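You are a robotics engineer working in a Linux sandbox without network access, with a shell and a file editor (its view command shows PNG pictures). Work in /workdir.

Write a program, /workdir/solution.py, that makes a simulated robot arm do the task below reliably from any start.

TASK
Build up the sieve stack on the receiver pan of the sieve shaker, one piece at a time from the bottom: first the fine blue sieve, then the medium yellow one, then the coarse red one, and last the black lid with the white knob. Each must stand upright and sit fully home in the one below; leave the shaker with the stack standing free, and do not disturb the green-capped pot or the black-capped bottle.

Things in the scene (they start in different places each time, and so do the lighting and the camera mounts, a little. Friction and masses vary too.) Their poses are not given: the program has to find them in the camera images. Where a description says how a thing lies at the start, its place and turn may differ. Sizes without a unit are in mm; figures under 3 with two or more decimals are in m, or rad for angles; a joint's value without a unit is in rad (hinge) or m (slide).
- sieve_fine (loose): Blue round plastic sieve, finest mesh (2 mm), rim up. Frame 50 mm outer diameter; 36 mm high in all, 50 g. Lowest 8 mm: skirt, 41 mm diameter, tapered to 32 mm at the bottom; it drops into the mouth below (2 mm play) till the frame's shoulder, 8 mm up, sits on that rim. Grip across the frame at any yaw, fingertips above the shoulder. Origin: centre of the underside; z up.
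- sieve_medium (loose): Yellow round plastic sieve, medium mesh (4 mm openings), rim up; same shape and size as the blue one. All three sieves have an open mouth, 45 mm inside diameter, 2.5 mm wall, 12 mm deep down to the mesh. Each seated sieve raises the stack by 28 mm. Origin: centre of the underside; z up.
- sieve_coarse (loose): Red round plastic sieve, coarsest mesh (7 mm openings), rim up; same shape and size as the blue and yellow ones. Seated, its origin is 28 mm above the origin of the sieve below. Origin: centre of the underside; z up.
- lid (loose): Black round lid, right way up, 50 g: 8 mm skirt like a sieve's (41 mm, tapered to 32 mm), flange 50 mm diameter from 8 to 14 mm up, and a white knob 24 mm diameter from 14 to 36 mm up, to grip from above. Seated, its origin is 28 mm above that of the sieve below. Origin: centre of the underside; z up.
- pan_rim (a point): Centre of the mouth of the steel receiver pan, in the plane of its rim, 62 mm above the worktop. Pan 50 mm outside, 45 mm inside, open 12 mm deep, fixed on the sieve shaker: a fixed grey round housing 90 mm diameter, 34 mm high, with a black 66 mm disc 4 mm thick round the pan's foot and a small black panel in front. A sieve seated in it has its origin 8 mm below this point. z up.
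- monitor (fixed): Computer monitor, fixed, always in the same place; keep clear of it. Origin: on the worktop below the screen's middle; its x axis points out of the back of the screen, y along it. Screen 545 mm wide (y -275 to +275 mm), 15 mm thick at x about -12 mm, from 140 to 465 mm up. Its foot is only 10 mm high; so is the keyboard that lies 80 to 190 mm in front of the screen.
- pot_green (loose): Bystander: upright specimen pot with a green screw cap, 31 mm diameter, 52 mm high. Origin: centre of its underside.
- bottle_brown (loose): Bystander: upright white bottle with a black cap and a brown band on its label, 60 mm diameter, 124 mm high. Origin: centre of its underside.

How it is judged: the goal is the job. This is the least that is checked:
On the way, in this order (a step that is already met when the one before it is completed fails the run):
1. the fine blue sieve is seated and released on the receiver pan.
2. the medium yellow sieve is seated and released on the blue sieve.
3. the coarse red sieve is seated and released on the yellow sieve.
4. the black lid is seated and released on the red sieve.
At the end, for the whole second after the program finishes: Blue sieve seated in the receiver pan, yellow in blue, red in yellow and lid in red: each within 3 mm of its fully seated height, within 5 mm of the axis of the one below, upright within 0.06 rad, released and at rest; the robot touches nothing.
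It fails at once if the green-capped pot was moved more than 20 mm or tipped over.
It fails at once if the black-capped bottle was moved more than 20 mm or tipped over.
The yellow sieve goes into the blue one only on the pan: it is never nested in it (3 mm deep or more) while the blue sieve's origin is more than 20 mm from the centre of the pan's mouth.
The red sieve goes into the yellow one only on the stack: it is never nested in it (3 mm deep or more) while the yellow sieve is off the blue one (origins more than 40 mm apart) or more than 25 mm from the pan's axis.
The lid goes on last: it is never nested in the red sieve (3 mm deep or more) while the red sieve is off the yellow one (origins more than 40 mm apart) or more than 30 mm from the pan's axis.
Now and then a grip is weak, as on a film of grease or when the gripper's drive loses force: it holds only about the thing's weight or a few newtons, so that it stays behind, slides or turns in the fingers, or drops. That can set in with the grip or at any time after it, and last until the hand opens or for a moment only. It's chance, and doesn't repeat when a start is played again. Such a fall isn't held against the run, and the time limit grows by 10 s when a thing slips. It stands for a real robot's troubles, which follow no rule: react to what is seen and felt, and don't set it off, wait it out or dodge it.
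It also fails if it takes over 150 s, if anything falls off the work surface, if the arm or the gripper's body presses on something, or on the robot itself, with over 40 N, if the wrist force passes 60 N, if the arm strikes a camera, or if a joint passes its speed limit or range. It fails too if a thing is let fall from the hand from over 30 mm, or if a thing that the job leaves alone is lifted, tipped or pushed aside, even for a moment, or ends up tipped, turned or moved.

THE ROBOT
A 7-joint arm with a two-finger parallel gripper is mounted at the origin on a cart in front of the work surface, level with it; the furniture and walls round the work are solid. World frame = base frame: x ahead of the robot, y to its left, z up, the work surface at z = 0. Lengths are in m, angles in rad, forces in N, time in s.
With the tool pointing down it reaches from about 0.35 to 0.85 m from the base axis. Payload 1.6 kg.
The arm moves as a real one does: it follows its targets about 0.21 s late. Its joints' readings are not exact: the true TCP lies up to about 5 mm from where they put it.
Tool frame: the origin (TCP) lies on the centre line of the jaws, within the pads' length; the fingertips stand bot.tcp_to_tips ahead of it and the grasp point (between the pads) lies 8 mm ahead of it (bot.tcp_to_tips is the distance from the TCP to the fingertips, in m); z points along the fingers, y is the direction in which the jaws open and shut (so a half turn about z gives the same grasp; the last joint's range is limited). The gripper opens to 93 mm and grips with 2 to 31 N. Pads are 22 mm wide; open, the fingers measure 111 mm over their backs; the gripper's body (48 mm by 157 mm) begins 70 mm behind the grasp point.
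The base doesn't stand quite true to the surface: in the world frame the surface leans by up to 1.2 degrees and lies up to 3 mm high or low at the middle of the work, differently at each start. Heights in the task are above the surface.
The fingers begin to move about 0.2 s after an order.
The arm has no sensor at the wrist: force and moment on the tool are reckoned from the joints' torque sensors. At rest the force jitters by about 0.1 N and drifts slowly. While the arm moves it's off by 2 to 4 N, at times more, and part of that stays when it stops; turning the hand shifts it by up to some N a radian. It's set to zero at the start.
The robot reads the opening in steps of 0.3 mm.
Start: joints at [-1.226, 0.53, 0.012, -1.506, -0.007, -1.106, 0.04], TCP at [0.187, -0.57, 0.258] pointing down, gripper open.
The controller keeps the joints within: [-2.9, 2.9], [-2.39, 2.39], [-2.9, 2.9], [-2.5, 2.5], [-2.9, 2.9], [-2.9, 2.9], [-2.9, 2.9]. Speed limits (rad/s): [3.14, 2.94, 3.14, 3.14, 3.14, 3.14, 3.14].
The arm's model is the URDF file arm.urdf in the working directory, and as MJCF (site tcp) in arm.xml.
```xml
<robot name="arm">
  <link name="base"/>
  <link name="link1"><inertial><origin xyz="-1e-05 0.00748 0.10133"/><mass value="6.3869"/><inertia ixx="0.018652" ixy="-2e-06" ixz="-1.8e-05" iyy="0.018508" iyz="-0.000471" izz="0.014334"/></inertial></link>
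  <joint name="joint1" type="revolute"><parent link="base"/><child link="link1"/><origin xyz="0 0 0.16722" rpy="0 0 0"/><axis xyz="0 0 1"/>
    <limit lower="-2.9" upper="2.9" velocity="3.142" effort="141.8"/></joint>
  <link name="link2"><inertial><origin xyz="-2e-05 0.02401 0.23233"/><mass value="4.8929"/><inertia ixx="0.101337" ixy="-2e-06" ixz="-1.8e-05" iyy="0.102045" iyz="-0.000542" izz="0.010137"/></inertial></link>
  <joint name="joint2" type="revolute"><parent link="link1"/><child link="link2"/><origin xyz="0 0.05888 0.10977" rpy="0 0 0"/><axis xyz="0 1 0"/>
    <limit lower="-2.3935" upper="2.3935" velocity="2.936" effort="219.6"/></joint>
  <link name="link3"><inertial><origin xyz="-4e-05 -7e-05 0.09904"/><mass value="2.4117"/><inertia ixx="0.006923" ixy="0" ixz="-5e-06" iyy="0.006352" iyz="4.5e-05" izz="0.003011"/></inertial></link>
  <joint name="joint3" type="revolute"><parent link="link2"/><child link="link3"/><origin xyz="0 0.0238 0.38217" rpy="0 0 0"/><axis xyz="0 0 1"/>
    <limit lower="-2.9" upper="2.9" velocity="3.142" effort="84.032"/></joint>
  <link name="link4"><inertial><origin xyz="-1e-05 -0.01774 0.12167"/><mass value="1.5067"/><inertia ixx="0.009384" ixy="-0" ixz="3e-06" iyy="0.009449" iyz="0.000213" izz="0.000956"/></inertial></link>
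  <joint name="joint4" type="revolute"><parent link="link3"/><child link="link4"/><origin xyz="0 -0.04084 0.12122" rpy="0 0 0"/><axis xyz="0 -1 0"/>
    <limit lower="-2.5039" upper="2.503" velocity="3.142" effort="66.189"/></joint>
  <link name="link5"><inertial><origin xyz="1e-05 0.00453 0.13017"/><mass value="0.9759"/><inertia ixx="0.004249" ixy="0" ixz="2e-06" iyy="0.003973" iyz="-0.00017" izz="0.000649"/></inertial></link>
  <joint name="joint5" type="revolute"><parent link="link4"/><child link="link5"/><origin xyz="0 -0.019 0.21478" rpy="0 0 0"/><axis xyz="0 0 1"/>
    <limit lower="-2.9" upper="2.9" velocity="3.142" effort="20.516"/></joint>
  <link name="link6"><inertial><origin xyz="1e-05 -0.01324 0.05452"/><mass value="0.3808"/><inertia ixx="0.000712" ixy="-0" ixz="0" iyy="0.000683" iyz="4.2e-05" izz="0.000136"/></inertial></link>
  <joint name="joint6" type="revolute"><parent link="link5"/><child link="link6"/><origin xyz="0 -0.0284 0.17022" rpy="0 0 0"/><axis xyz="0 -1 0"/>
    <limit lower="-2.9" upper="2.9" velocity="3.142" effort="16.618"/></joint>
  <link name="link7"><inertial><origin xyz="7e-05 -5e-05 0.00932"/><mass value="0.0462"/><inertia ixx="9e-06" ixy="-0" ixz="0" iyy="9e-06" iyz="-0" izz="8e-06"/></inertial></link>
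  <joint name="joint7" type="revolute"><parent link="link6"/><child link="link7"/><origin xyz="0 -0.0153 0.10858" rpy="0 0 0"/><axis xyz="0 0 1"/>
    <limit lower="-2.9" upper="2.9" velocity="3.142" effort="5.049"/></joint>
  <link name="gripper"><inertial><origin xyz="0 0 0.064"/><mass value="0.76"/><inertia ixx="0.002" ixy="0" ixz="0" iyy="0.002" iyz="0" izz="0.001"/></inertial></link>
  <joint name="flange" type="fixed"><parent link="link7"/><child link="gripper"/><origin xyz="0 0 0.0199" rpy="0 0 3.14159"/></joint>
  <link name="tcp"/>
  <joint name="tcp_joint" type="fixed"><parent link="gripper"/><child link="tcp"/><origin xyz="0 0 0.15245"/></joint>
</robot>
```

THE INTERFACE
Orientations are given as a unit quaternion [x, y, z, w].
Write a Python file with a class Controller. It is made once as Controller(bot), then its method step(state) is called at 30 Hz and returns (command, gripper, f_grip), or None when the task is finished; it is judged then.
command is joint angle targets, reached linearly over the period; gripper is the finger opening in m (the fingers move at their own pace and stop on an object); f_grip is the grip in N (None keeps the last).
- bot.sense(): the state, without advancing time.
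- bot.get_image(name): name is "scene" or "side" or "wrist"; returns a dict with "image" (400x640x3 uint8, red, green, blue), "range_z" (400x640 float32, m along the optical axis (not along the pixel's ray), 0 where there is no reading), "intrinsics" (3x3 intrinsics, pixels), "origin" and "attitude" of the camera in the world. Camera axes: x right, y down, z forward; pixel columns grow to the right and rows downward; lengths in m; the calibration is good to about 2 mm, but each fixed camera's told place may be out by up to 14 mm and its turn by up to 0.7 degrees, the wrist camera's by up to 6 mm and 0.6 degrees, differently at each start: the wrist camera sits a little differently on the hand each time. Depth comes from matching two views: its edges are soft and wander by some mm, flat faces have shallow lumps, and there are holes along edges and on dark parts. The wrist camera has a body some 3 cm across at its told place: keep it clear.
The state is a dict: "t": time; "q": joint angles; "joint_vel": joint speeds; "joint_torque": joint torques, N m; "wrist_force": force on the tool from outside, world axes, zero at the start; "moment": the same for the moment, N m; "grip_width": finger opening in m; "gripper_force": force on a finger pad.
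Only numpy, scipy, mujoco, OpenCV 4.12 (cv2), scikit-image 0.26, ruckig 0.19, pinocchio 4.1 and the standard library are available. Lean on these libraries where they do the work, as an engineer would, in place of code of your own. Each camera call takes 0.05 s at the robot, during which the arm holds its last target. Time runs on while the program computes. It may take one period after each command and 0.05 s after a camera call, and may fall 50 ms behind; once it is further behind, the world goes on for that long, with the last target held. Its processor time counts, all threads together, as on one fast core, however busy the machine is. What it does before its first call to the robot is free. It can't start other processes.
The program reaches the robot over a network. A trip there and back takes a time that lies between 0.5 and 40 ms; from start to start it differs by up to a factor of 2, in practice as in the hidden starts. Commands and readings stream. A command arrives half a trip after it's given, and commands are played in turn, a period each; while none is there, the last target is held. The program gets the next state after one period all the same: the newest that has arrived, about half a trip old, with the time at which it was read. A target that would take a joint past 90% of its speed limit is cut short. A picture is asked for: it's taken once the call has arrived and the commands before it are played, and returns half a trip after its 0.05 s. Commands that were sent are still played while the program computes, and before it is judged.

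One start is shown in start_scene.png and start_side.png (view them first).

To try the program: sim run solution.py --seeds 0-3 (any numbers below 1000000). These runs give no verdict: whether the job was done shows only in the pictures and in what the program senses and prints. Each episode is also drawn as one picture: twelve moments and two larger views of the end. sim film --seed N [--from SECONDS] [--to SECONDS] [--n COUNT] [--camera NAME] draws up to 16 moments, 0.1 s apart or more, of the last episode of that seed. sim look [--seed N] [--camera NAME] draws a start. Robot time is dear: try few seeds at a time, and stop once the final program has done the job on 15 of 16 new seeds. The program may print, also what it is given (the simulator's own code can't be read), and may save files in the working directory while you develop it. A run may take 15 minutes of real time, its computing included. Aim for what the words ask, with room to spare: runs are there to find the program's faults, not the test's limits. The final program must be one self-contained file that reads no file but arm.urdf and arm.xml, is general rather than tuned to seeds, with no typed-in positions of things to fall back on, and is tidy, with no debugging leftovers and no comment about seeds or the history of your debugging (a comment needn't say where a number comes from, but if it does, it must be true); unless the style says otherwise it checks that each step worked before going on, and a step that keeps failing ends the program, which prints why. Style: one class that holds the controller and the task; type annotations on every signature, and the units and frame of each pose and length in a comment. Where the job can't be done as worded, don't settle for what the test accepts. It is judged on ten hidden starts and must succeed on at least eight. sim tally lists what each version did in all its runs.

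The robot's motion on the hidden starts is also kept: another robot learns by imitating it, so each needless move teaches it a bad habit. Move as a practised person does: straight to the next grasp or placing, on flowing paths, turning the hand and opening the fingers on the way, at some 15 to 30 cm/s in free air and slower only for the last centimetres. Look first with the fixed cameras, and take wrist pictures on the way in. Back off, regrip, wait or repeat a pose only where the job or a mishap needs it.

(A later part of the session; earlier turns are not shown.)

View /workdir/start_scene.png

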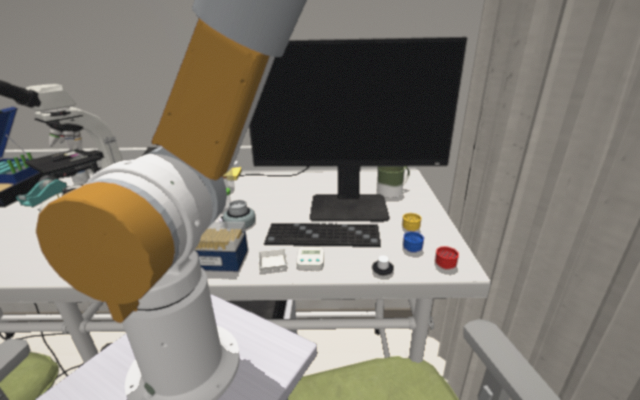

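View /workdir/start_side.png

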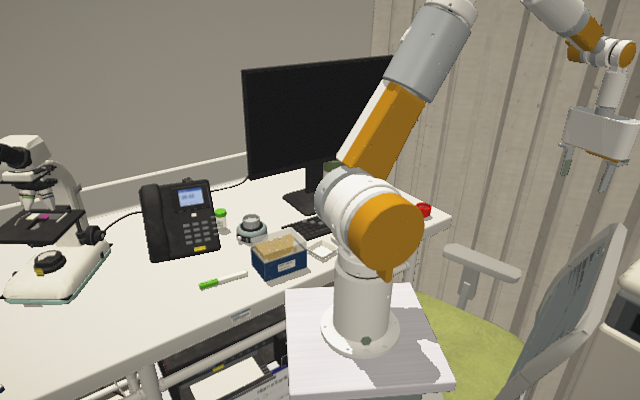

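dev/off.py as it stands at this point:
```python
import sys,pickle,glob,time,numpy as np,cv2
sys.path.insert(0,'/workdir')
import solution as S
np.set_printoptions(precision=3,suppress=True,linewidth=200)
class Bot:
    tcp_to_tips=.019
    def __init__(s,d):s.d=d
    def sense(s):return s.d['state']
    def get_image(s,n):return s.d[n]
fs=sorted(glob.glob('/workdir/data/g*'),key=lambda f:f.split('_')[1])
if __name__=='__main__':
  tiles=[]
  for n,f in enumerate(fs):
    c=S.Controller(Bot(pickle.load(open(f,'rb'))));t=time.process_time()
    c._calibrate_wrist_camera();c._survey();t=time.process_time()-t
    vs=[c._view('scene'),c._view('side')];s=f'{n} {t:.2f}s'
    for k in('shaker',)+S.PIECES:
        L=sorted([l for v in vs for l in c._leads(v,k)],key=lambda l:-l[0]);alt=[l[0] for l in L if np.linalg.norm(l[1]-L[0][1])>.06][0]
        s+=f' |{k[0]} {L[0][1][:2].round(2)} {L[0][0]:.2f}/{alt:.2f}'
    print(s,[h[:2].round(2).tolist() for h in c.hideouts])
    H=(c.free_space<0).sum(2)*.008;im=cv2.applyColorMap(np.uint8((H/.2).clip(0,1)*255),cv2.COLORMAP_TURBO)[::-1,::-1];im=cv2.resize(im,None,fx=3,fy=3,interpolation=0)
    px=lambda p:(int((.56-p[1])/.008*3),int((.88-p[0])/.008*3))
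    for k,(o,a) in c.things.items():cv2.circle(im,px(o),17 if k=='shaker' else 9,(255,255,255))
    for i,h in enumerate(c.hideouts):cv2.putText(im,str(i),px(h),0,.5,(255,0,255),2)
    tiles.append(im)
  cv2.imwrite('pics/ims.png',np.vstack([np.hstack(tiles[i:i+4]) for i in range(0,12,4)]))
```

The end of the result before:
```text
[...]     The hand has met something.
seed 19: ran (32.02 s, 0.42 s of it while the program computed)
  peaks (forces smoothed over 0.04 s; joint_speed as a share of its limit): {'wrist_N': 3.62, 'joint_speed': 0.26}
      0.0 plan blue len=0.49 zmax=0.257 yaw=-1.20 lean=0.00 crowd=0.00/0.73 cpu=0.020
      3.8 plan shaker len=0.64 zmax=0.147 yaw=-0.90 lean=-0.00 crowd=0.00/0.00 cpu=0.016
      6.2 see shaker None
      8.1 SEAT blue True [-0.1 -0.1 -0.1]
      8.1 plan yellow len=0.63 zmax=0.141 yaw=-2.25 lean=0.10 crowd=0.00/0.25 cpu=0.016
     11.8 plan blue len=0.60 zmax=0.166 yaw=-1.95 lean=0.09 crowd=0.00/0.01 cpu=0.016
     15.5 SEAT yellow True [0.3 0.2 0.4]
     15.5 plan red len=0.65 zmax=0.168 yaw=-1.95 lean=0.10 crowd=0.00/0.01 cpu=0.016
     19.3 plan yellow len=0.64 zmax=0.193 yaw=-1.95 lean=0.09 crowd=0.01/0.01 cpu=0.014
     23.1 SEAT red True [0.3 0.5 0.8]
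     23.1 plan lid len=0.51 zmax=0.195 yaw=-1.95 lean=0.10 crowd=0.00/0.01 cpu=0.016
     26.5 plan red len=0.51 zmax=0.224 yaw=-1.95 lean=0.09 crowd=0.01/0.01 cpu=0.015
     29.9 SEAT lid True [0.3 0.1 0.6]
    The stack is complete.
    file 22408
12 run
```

```bash
cd /workdir; grep -A32 "seed 9:" run1.txt | tail -9; cat > dev/dbg.py <<'E'
from off import *
def load(k):
    log,pics=pickle.load(open(f'data/t{k}.pkl','rb'))
    d={n:im for n,im,_ in pics[:3]};d['state']=log[0][0]
    c=S.Controller(Bot(d));c._calibrate_wrist_camera();c._survey();return c,log,pics
if __name__=='__main__':
  for k in(22812,22408):
    c,log,pics=load(k)
    H=(c.free_space<0).sum(2)*.008;ij=np.argwhere(H>.1);p=ij*.008+S.MAP_CORNER[:2];m=(p[:,1]>-.55)&(p[:,1]<-.1)&(p[:,0]<.45)
    print(np.c_[p[m],H[tuple(ij[m].T)]])
  t=[]
  for k,ts in((22242,(13.7,14.1,21.1,21.4,21.7)),(22408,(6.2,)),(23933,(17.9,)),(22317,(28.9,30.5))):
    c,log,pics=load(k)
    for x in ts:t.append(min(pics,key=lambda p:abs(p[2]['t']-x))[1]['image'][...,::-1])
  cv2.imwrite('pics/ims.png',np.vstack([np.hstack(t[i:i+3]) for i in(0,3,6)]))
E
python dev/dbg.py
```

View /workdir/pics/ims.png

```text
     22.4 see red [0.366 0.26  0.11 ] d=[0.3 0.  0.5] tilt=0.018 m=1.00
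     22.4 SEAT red True [0.3 0.  0.5]
     22.4 plan lid len=0.70 zmax=0.195 yaw=-0.90 lean=0.00 crowd=0.00/0.00 cpu=0.016
     25.1 see lid [ 0.563 -0.286  0.001] d=[ 0.1 -0.5  1.3] tilt=0.023 m=1.00
     26.5 plan red len=0.69 zmax=0.223 yaw=-0.90 lean=-0.01 crowd=0.00/0.00 cpu=0.016
     29.0 hand True [-1.1  0.3 39.3] [-0.001 -0.022 -1.   ]
     29.0 see red [0.363 0.257 0.112] d=[-2.7 -2.6  1.5] tilt=0.103 m=0.93
     30.5 see lid [0.365 0.259 0.138] d=[ 2.2  2.  -1.7] tilt=0.031 m=0.98
     30.5 SEAT lid True [ 2.2  2.  -1.7]
[[ 0.008 -0.544  0.184]
 [ 0.008 -0.536  0.184]
 [ 0.008 -0.528  0.184]
 [ 0.008 -0.512  0.12 ]
 [ 0.008 -0.504  0.112]
 [ 0.016 -0.544  0.184]
 [ 0.016 -0.536  0.184]
 [ 0.016 -0.52   0.12 ]
 [ 0.016 -0.512  0.12 ]
 [ 0.016 -0.504  0.104]
 [ 0.024 -0.544  0.184]
 [ 0.024 -0.536  0.176]
 [ 0.024 -0.528  0.12 ]
 [ 0.024 -0.52   0.112]
 [ 0.024 -0.512  0.104]
 [ 0.032 -0.544  0.12 ]
 [ 0.032 -0.536  0.12 ]
 [ 0.032 -0.528  0.112]
 [ 0.032 -0.52   0.104]
 [ 0.04  -0.544  0.12 ]
 [ 0.04  -0.536  0.112]
 [ 0.048 -0.544  0.112]]
[[ 0.    -0.544  0.184]
 [ 0.    -0.536  0.184]
 [ 0.    -0.528  0.184]
 [ 0.    -0.52   0.184]
 [ 0.    -0.512  0.184]
 [ 0.    -0.504  0.176]
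 [ 0.    -0.496  0.12 ]
 [ 0.    -0.488  0.12 ]
 [ 0.    -0.48   0.104]
 [ 0.008 -0.544  0.184]
 [ 0.008 -0.536  0.184]
 [ 0.008 -0.52   0.128]
 [ 0.008 -0.512  0.112]
 [ 0.016 -0.544  0.176]
 [ 0.016 -0.528  0.12 ]
 [ 0.016 -0.52   0.12 ]
 [ 0.024 -0.528  0.12 ]
 [ 0.024 -0.52   0.104]
 [ 0.032 -0.544  0.12 ]
 [ 0.032 -0.536  0.112]
 [ 0.04  -0.544  0.112]
 [ 0.448 -0.544  0.408]]
```

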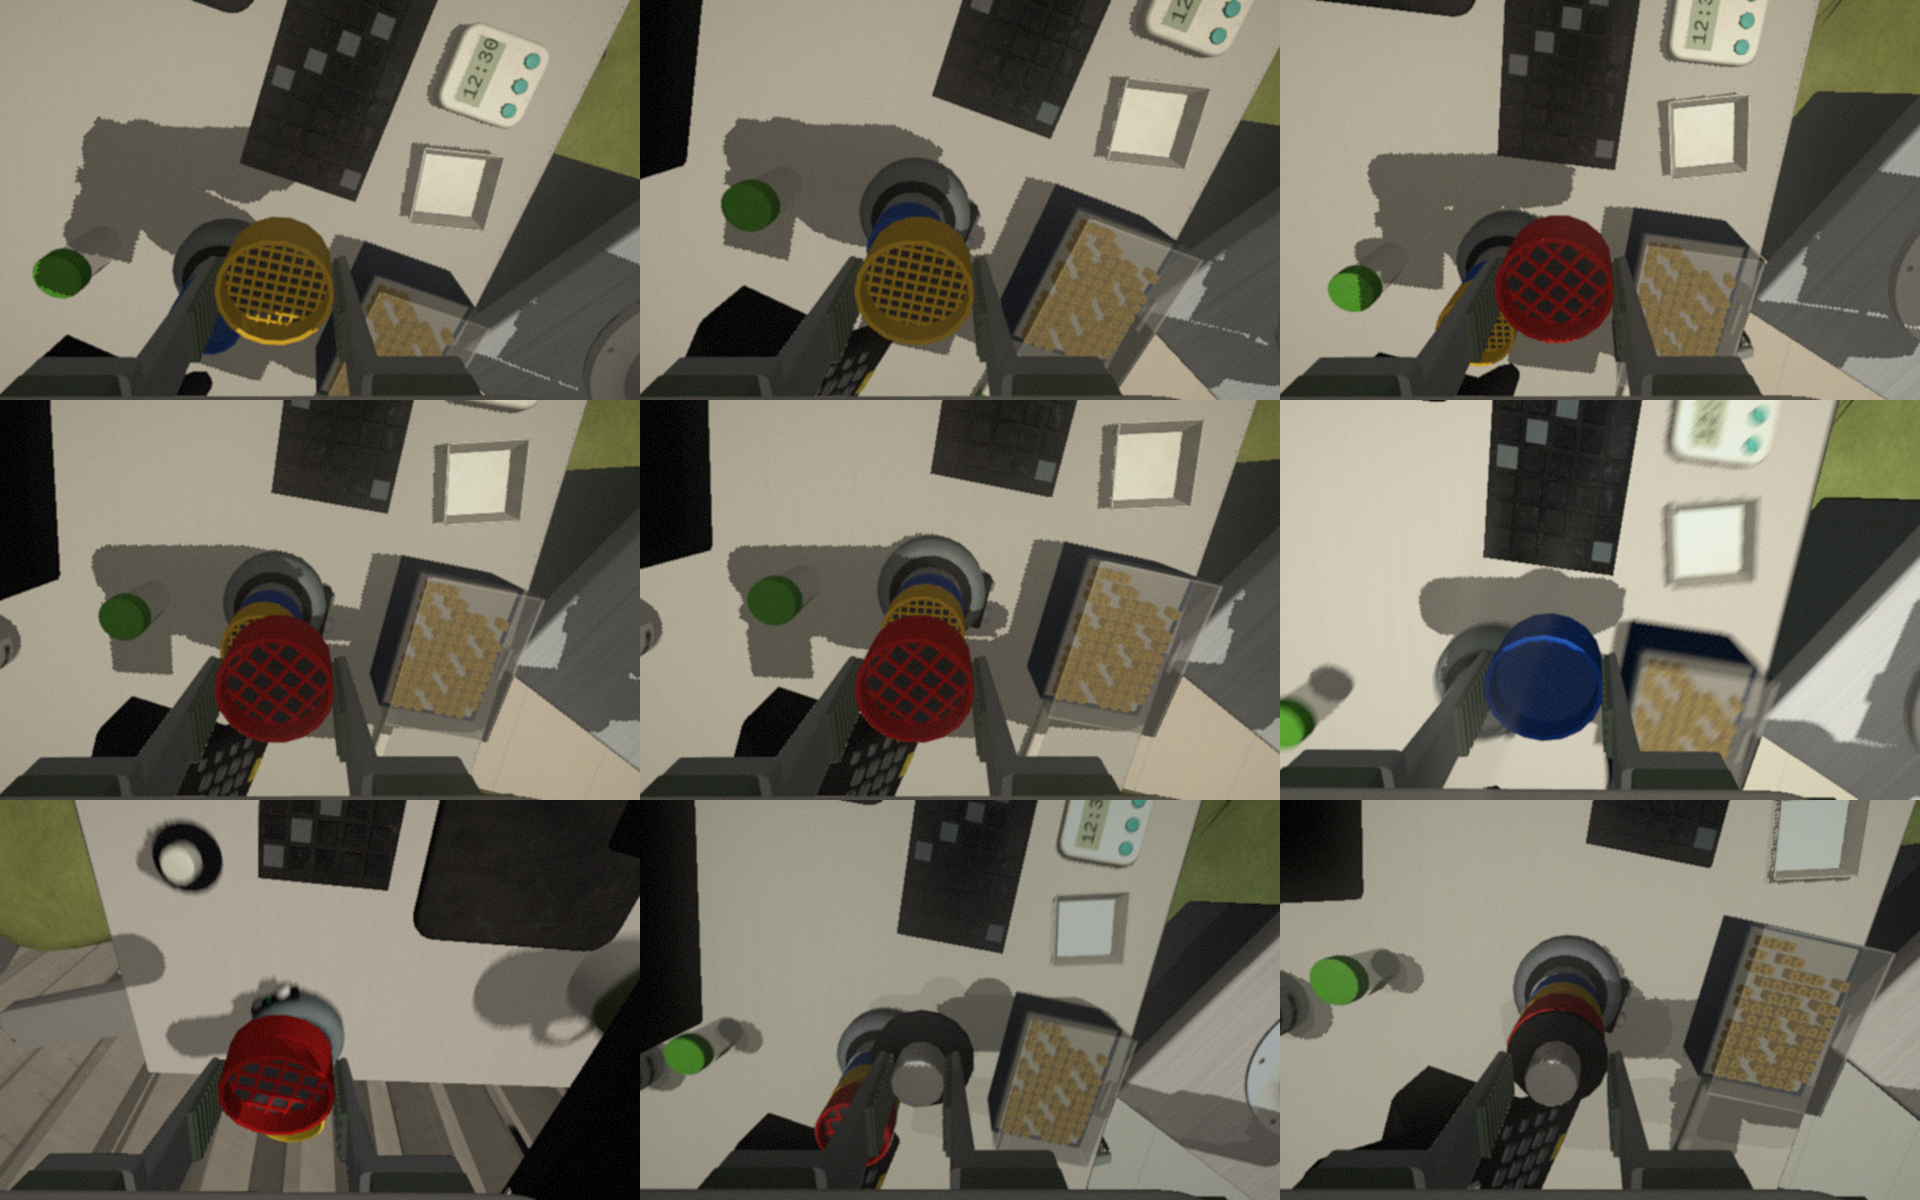

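```bash
cd /workdir; cat > dev/dbg2.py <<'E'
from dbg import *
import re
txt=open('run1.txt').read()
for blk in txt.split('\nseed ')[:12]:
    m=re.search(r'file (\d+)',blk)
    if not m:continue
    c,log,pics=load(m[1]);tr={}
    for k,p in re.findall(r'see (\w+) \[([^\]]+)\]',blk):tr.setdefault(k,np.array(p.split(),float))
    sh=tr['blue']-c.things['blue'][0];c.map_shift=sh
    vs=[c._view('scene'),c._view('side')];e=vs[1]['eye'].copy();c._align(vs[1],vs[0]);s=f'{m[1]} shift{(sh*1e3).round()} al{((vs[1]["eye"]-e)*1e3).round()[:2]}'
    for k,p in tr.items():
        if p[1]>0:
            for v in vs:
                l=c._leads(v,k)[0];f=c._fit(v,k,(l[1],S.UP),False)[0];s+=f' {k} {v["camera"]} {l[0]:.2f} {((f+sh-p)*1e3).round()}'
    W=[]
    for n,im,st in pics[3:]:
        c.bot.d['wrist']=im;c.state=st;v=c._view('wrist');P=v['points'][v['smooth']];W.append(P[(P[:,2]>.135)&(P[:,0]>.44)&(P[:,1]>-.3)&(P[:,1]<.3)&(P@[.883,.469,0]>.52)])
    W=np.vstack(W);n=np.array([.883,.469]);t=np.array([-.469,.883])
    H=(c.free_space<0).sum(2)*.008;p=(np.argwhere(H>.25)+.5)*.008+S.MAP_CORNER[:2]+sh[:2];p=p[(abs(p@n-.54)<.03)&(p@t>-.57)&(p@t<.05)]
    print(s,'\n     map d',np.percentile(p@n,[5,50]),'t',(p@t).min().round(3),(p@t).max().round(3),'wrist',len(W),len(W)and(np.median(W[:,:2]@n).round(3),np.percentile(W[:,:2]@t,[1,99])))
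E
python dev/dbg2.py
```

```text
22812 shift[-13.   8.  -5.] al[ 8. 16.] lid scene 0.00 [-354. -900.   -0.] lid side 0.07 [-10.  11.  -7.] 
     map d [0.532 0.542] t -0.539 0.005 wrist 2333 (np.float64(0.544), array([-0.509, -0.36 ]))
22317 shift[ 7.  0. -5.] al[  4. -16.] shaker scene 0.07 [-5.  2.  2.] shaker side 0.53 [  9.  -0. -17.] 
     map d [0.537 0.548] t -0.541 -0.007 wrist 5662 (np.float64(0.542), array([-0.116, -0.002]))
22802 shift[ 1.  2. -9.] al[  8. -16.] red scene 0.53 [9. 4. 4.] red side 0.47 [ 18.  -0. -14.] 
     map d [0.538 0.55 ] t -0.547 -0.015 wrist 3185 (np.float64(0.546), array([-0.54 , -0.275]))
23933 shift[5. 6. 4.] al[ -8. -12.] red scene 0.61 [-6.  4. -2.] red side 0.60 [ 6.  3. 16.] 
     map d [0.533 0.544] t -0.534 0.002 wrist 8830 (np.float64(0.542), array([-0.538, -0.364]))
21294 shift[4. 8. 0.] al[ -4. -20.] shaker scene 0.45 [ 5.  7. -2.] shaker side 0.53 [ 3.  8. -1.] 
     map d [0.532 0.542] t -0.533 0.008 wrist 3088 (np.float64(0.539), array([-0.053, -0.001]))
21509 shift[ 4.  4. -7.] al[ 4. -8.] shaker scene 0.22 [ 2.  2. -2.] shaker side 0.31 [  7.  -6. -10.] 
     map d [0.533 0.543] t -0.547 -0.013 wrist 5259 (np.float64(0.541), array([-0.123, -0.007]))
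22242 shift[ 4. -5. -4.] al[-8.  4.] shaker scene 0.31 [1. 7. 4.] shaker side 0.48 [ 3.  2. -7.] 
     map d [0.531 0.54 ] t -0.536 0.007 wrist 15875 (np.float64(0.539), array([-0.162, -0.002]))
24425 shift[ 5. 14.  7.] al[ 12. -20.] red scene 0.34 [16. -9.  8.] red side 0.68 [22. -5. -5.] 
     map d [0.531 0.544] t -0.549 -0.023 wrist 7079 (np.float64(0.541), array([-0.509, -0.006]))
22088 shift[-4. -0.  6.] al[0. 8.] shaker scene 0.28 [5. 3. 3.] shaker side 0.52 [10.  0. 15.] 
     map d [0.535 0.544] t -0.54 0.0 wrist 6226 (np.float64(0.542), array([-0.138, -0.001]))
21135 shift[-7. -6. -5.] al[12. 12.] lid scene 0.43 [-2.  1. -4.] lid side 0.41 [-0. -1. -4.] 
     map d [0.528 0.537] t -0.539 0.001 wrist 4410 (np.float64(0.541), array([-0.542, -0.305]))
22408 shift[ 9. -5.  5.] al[-20.   0.] shaker scene 0.34 [-0.  3.  2.] shaker side 0.49 [0. 2. 7.] 
     map d [0.528 0.537] t -0.542 0.002 wrist 2286 (np.float64(0.539), array([-0.145, -0.01 ]))
```

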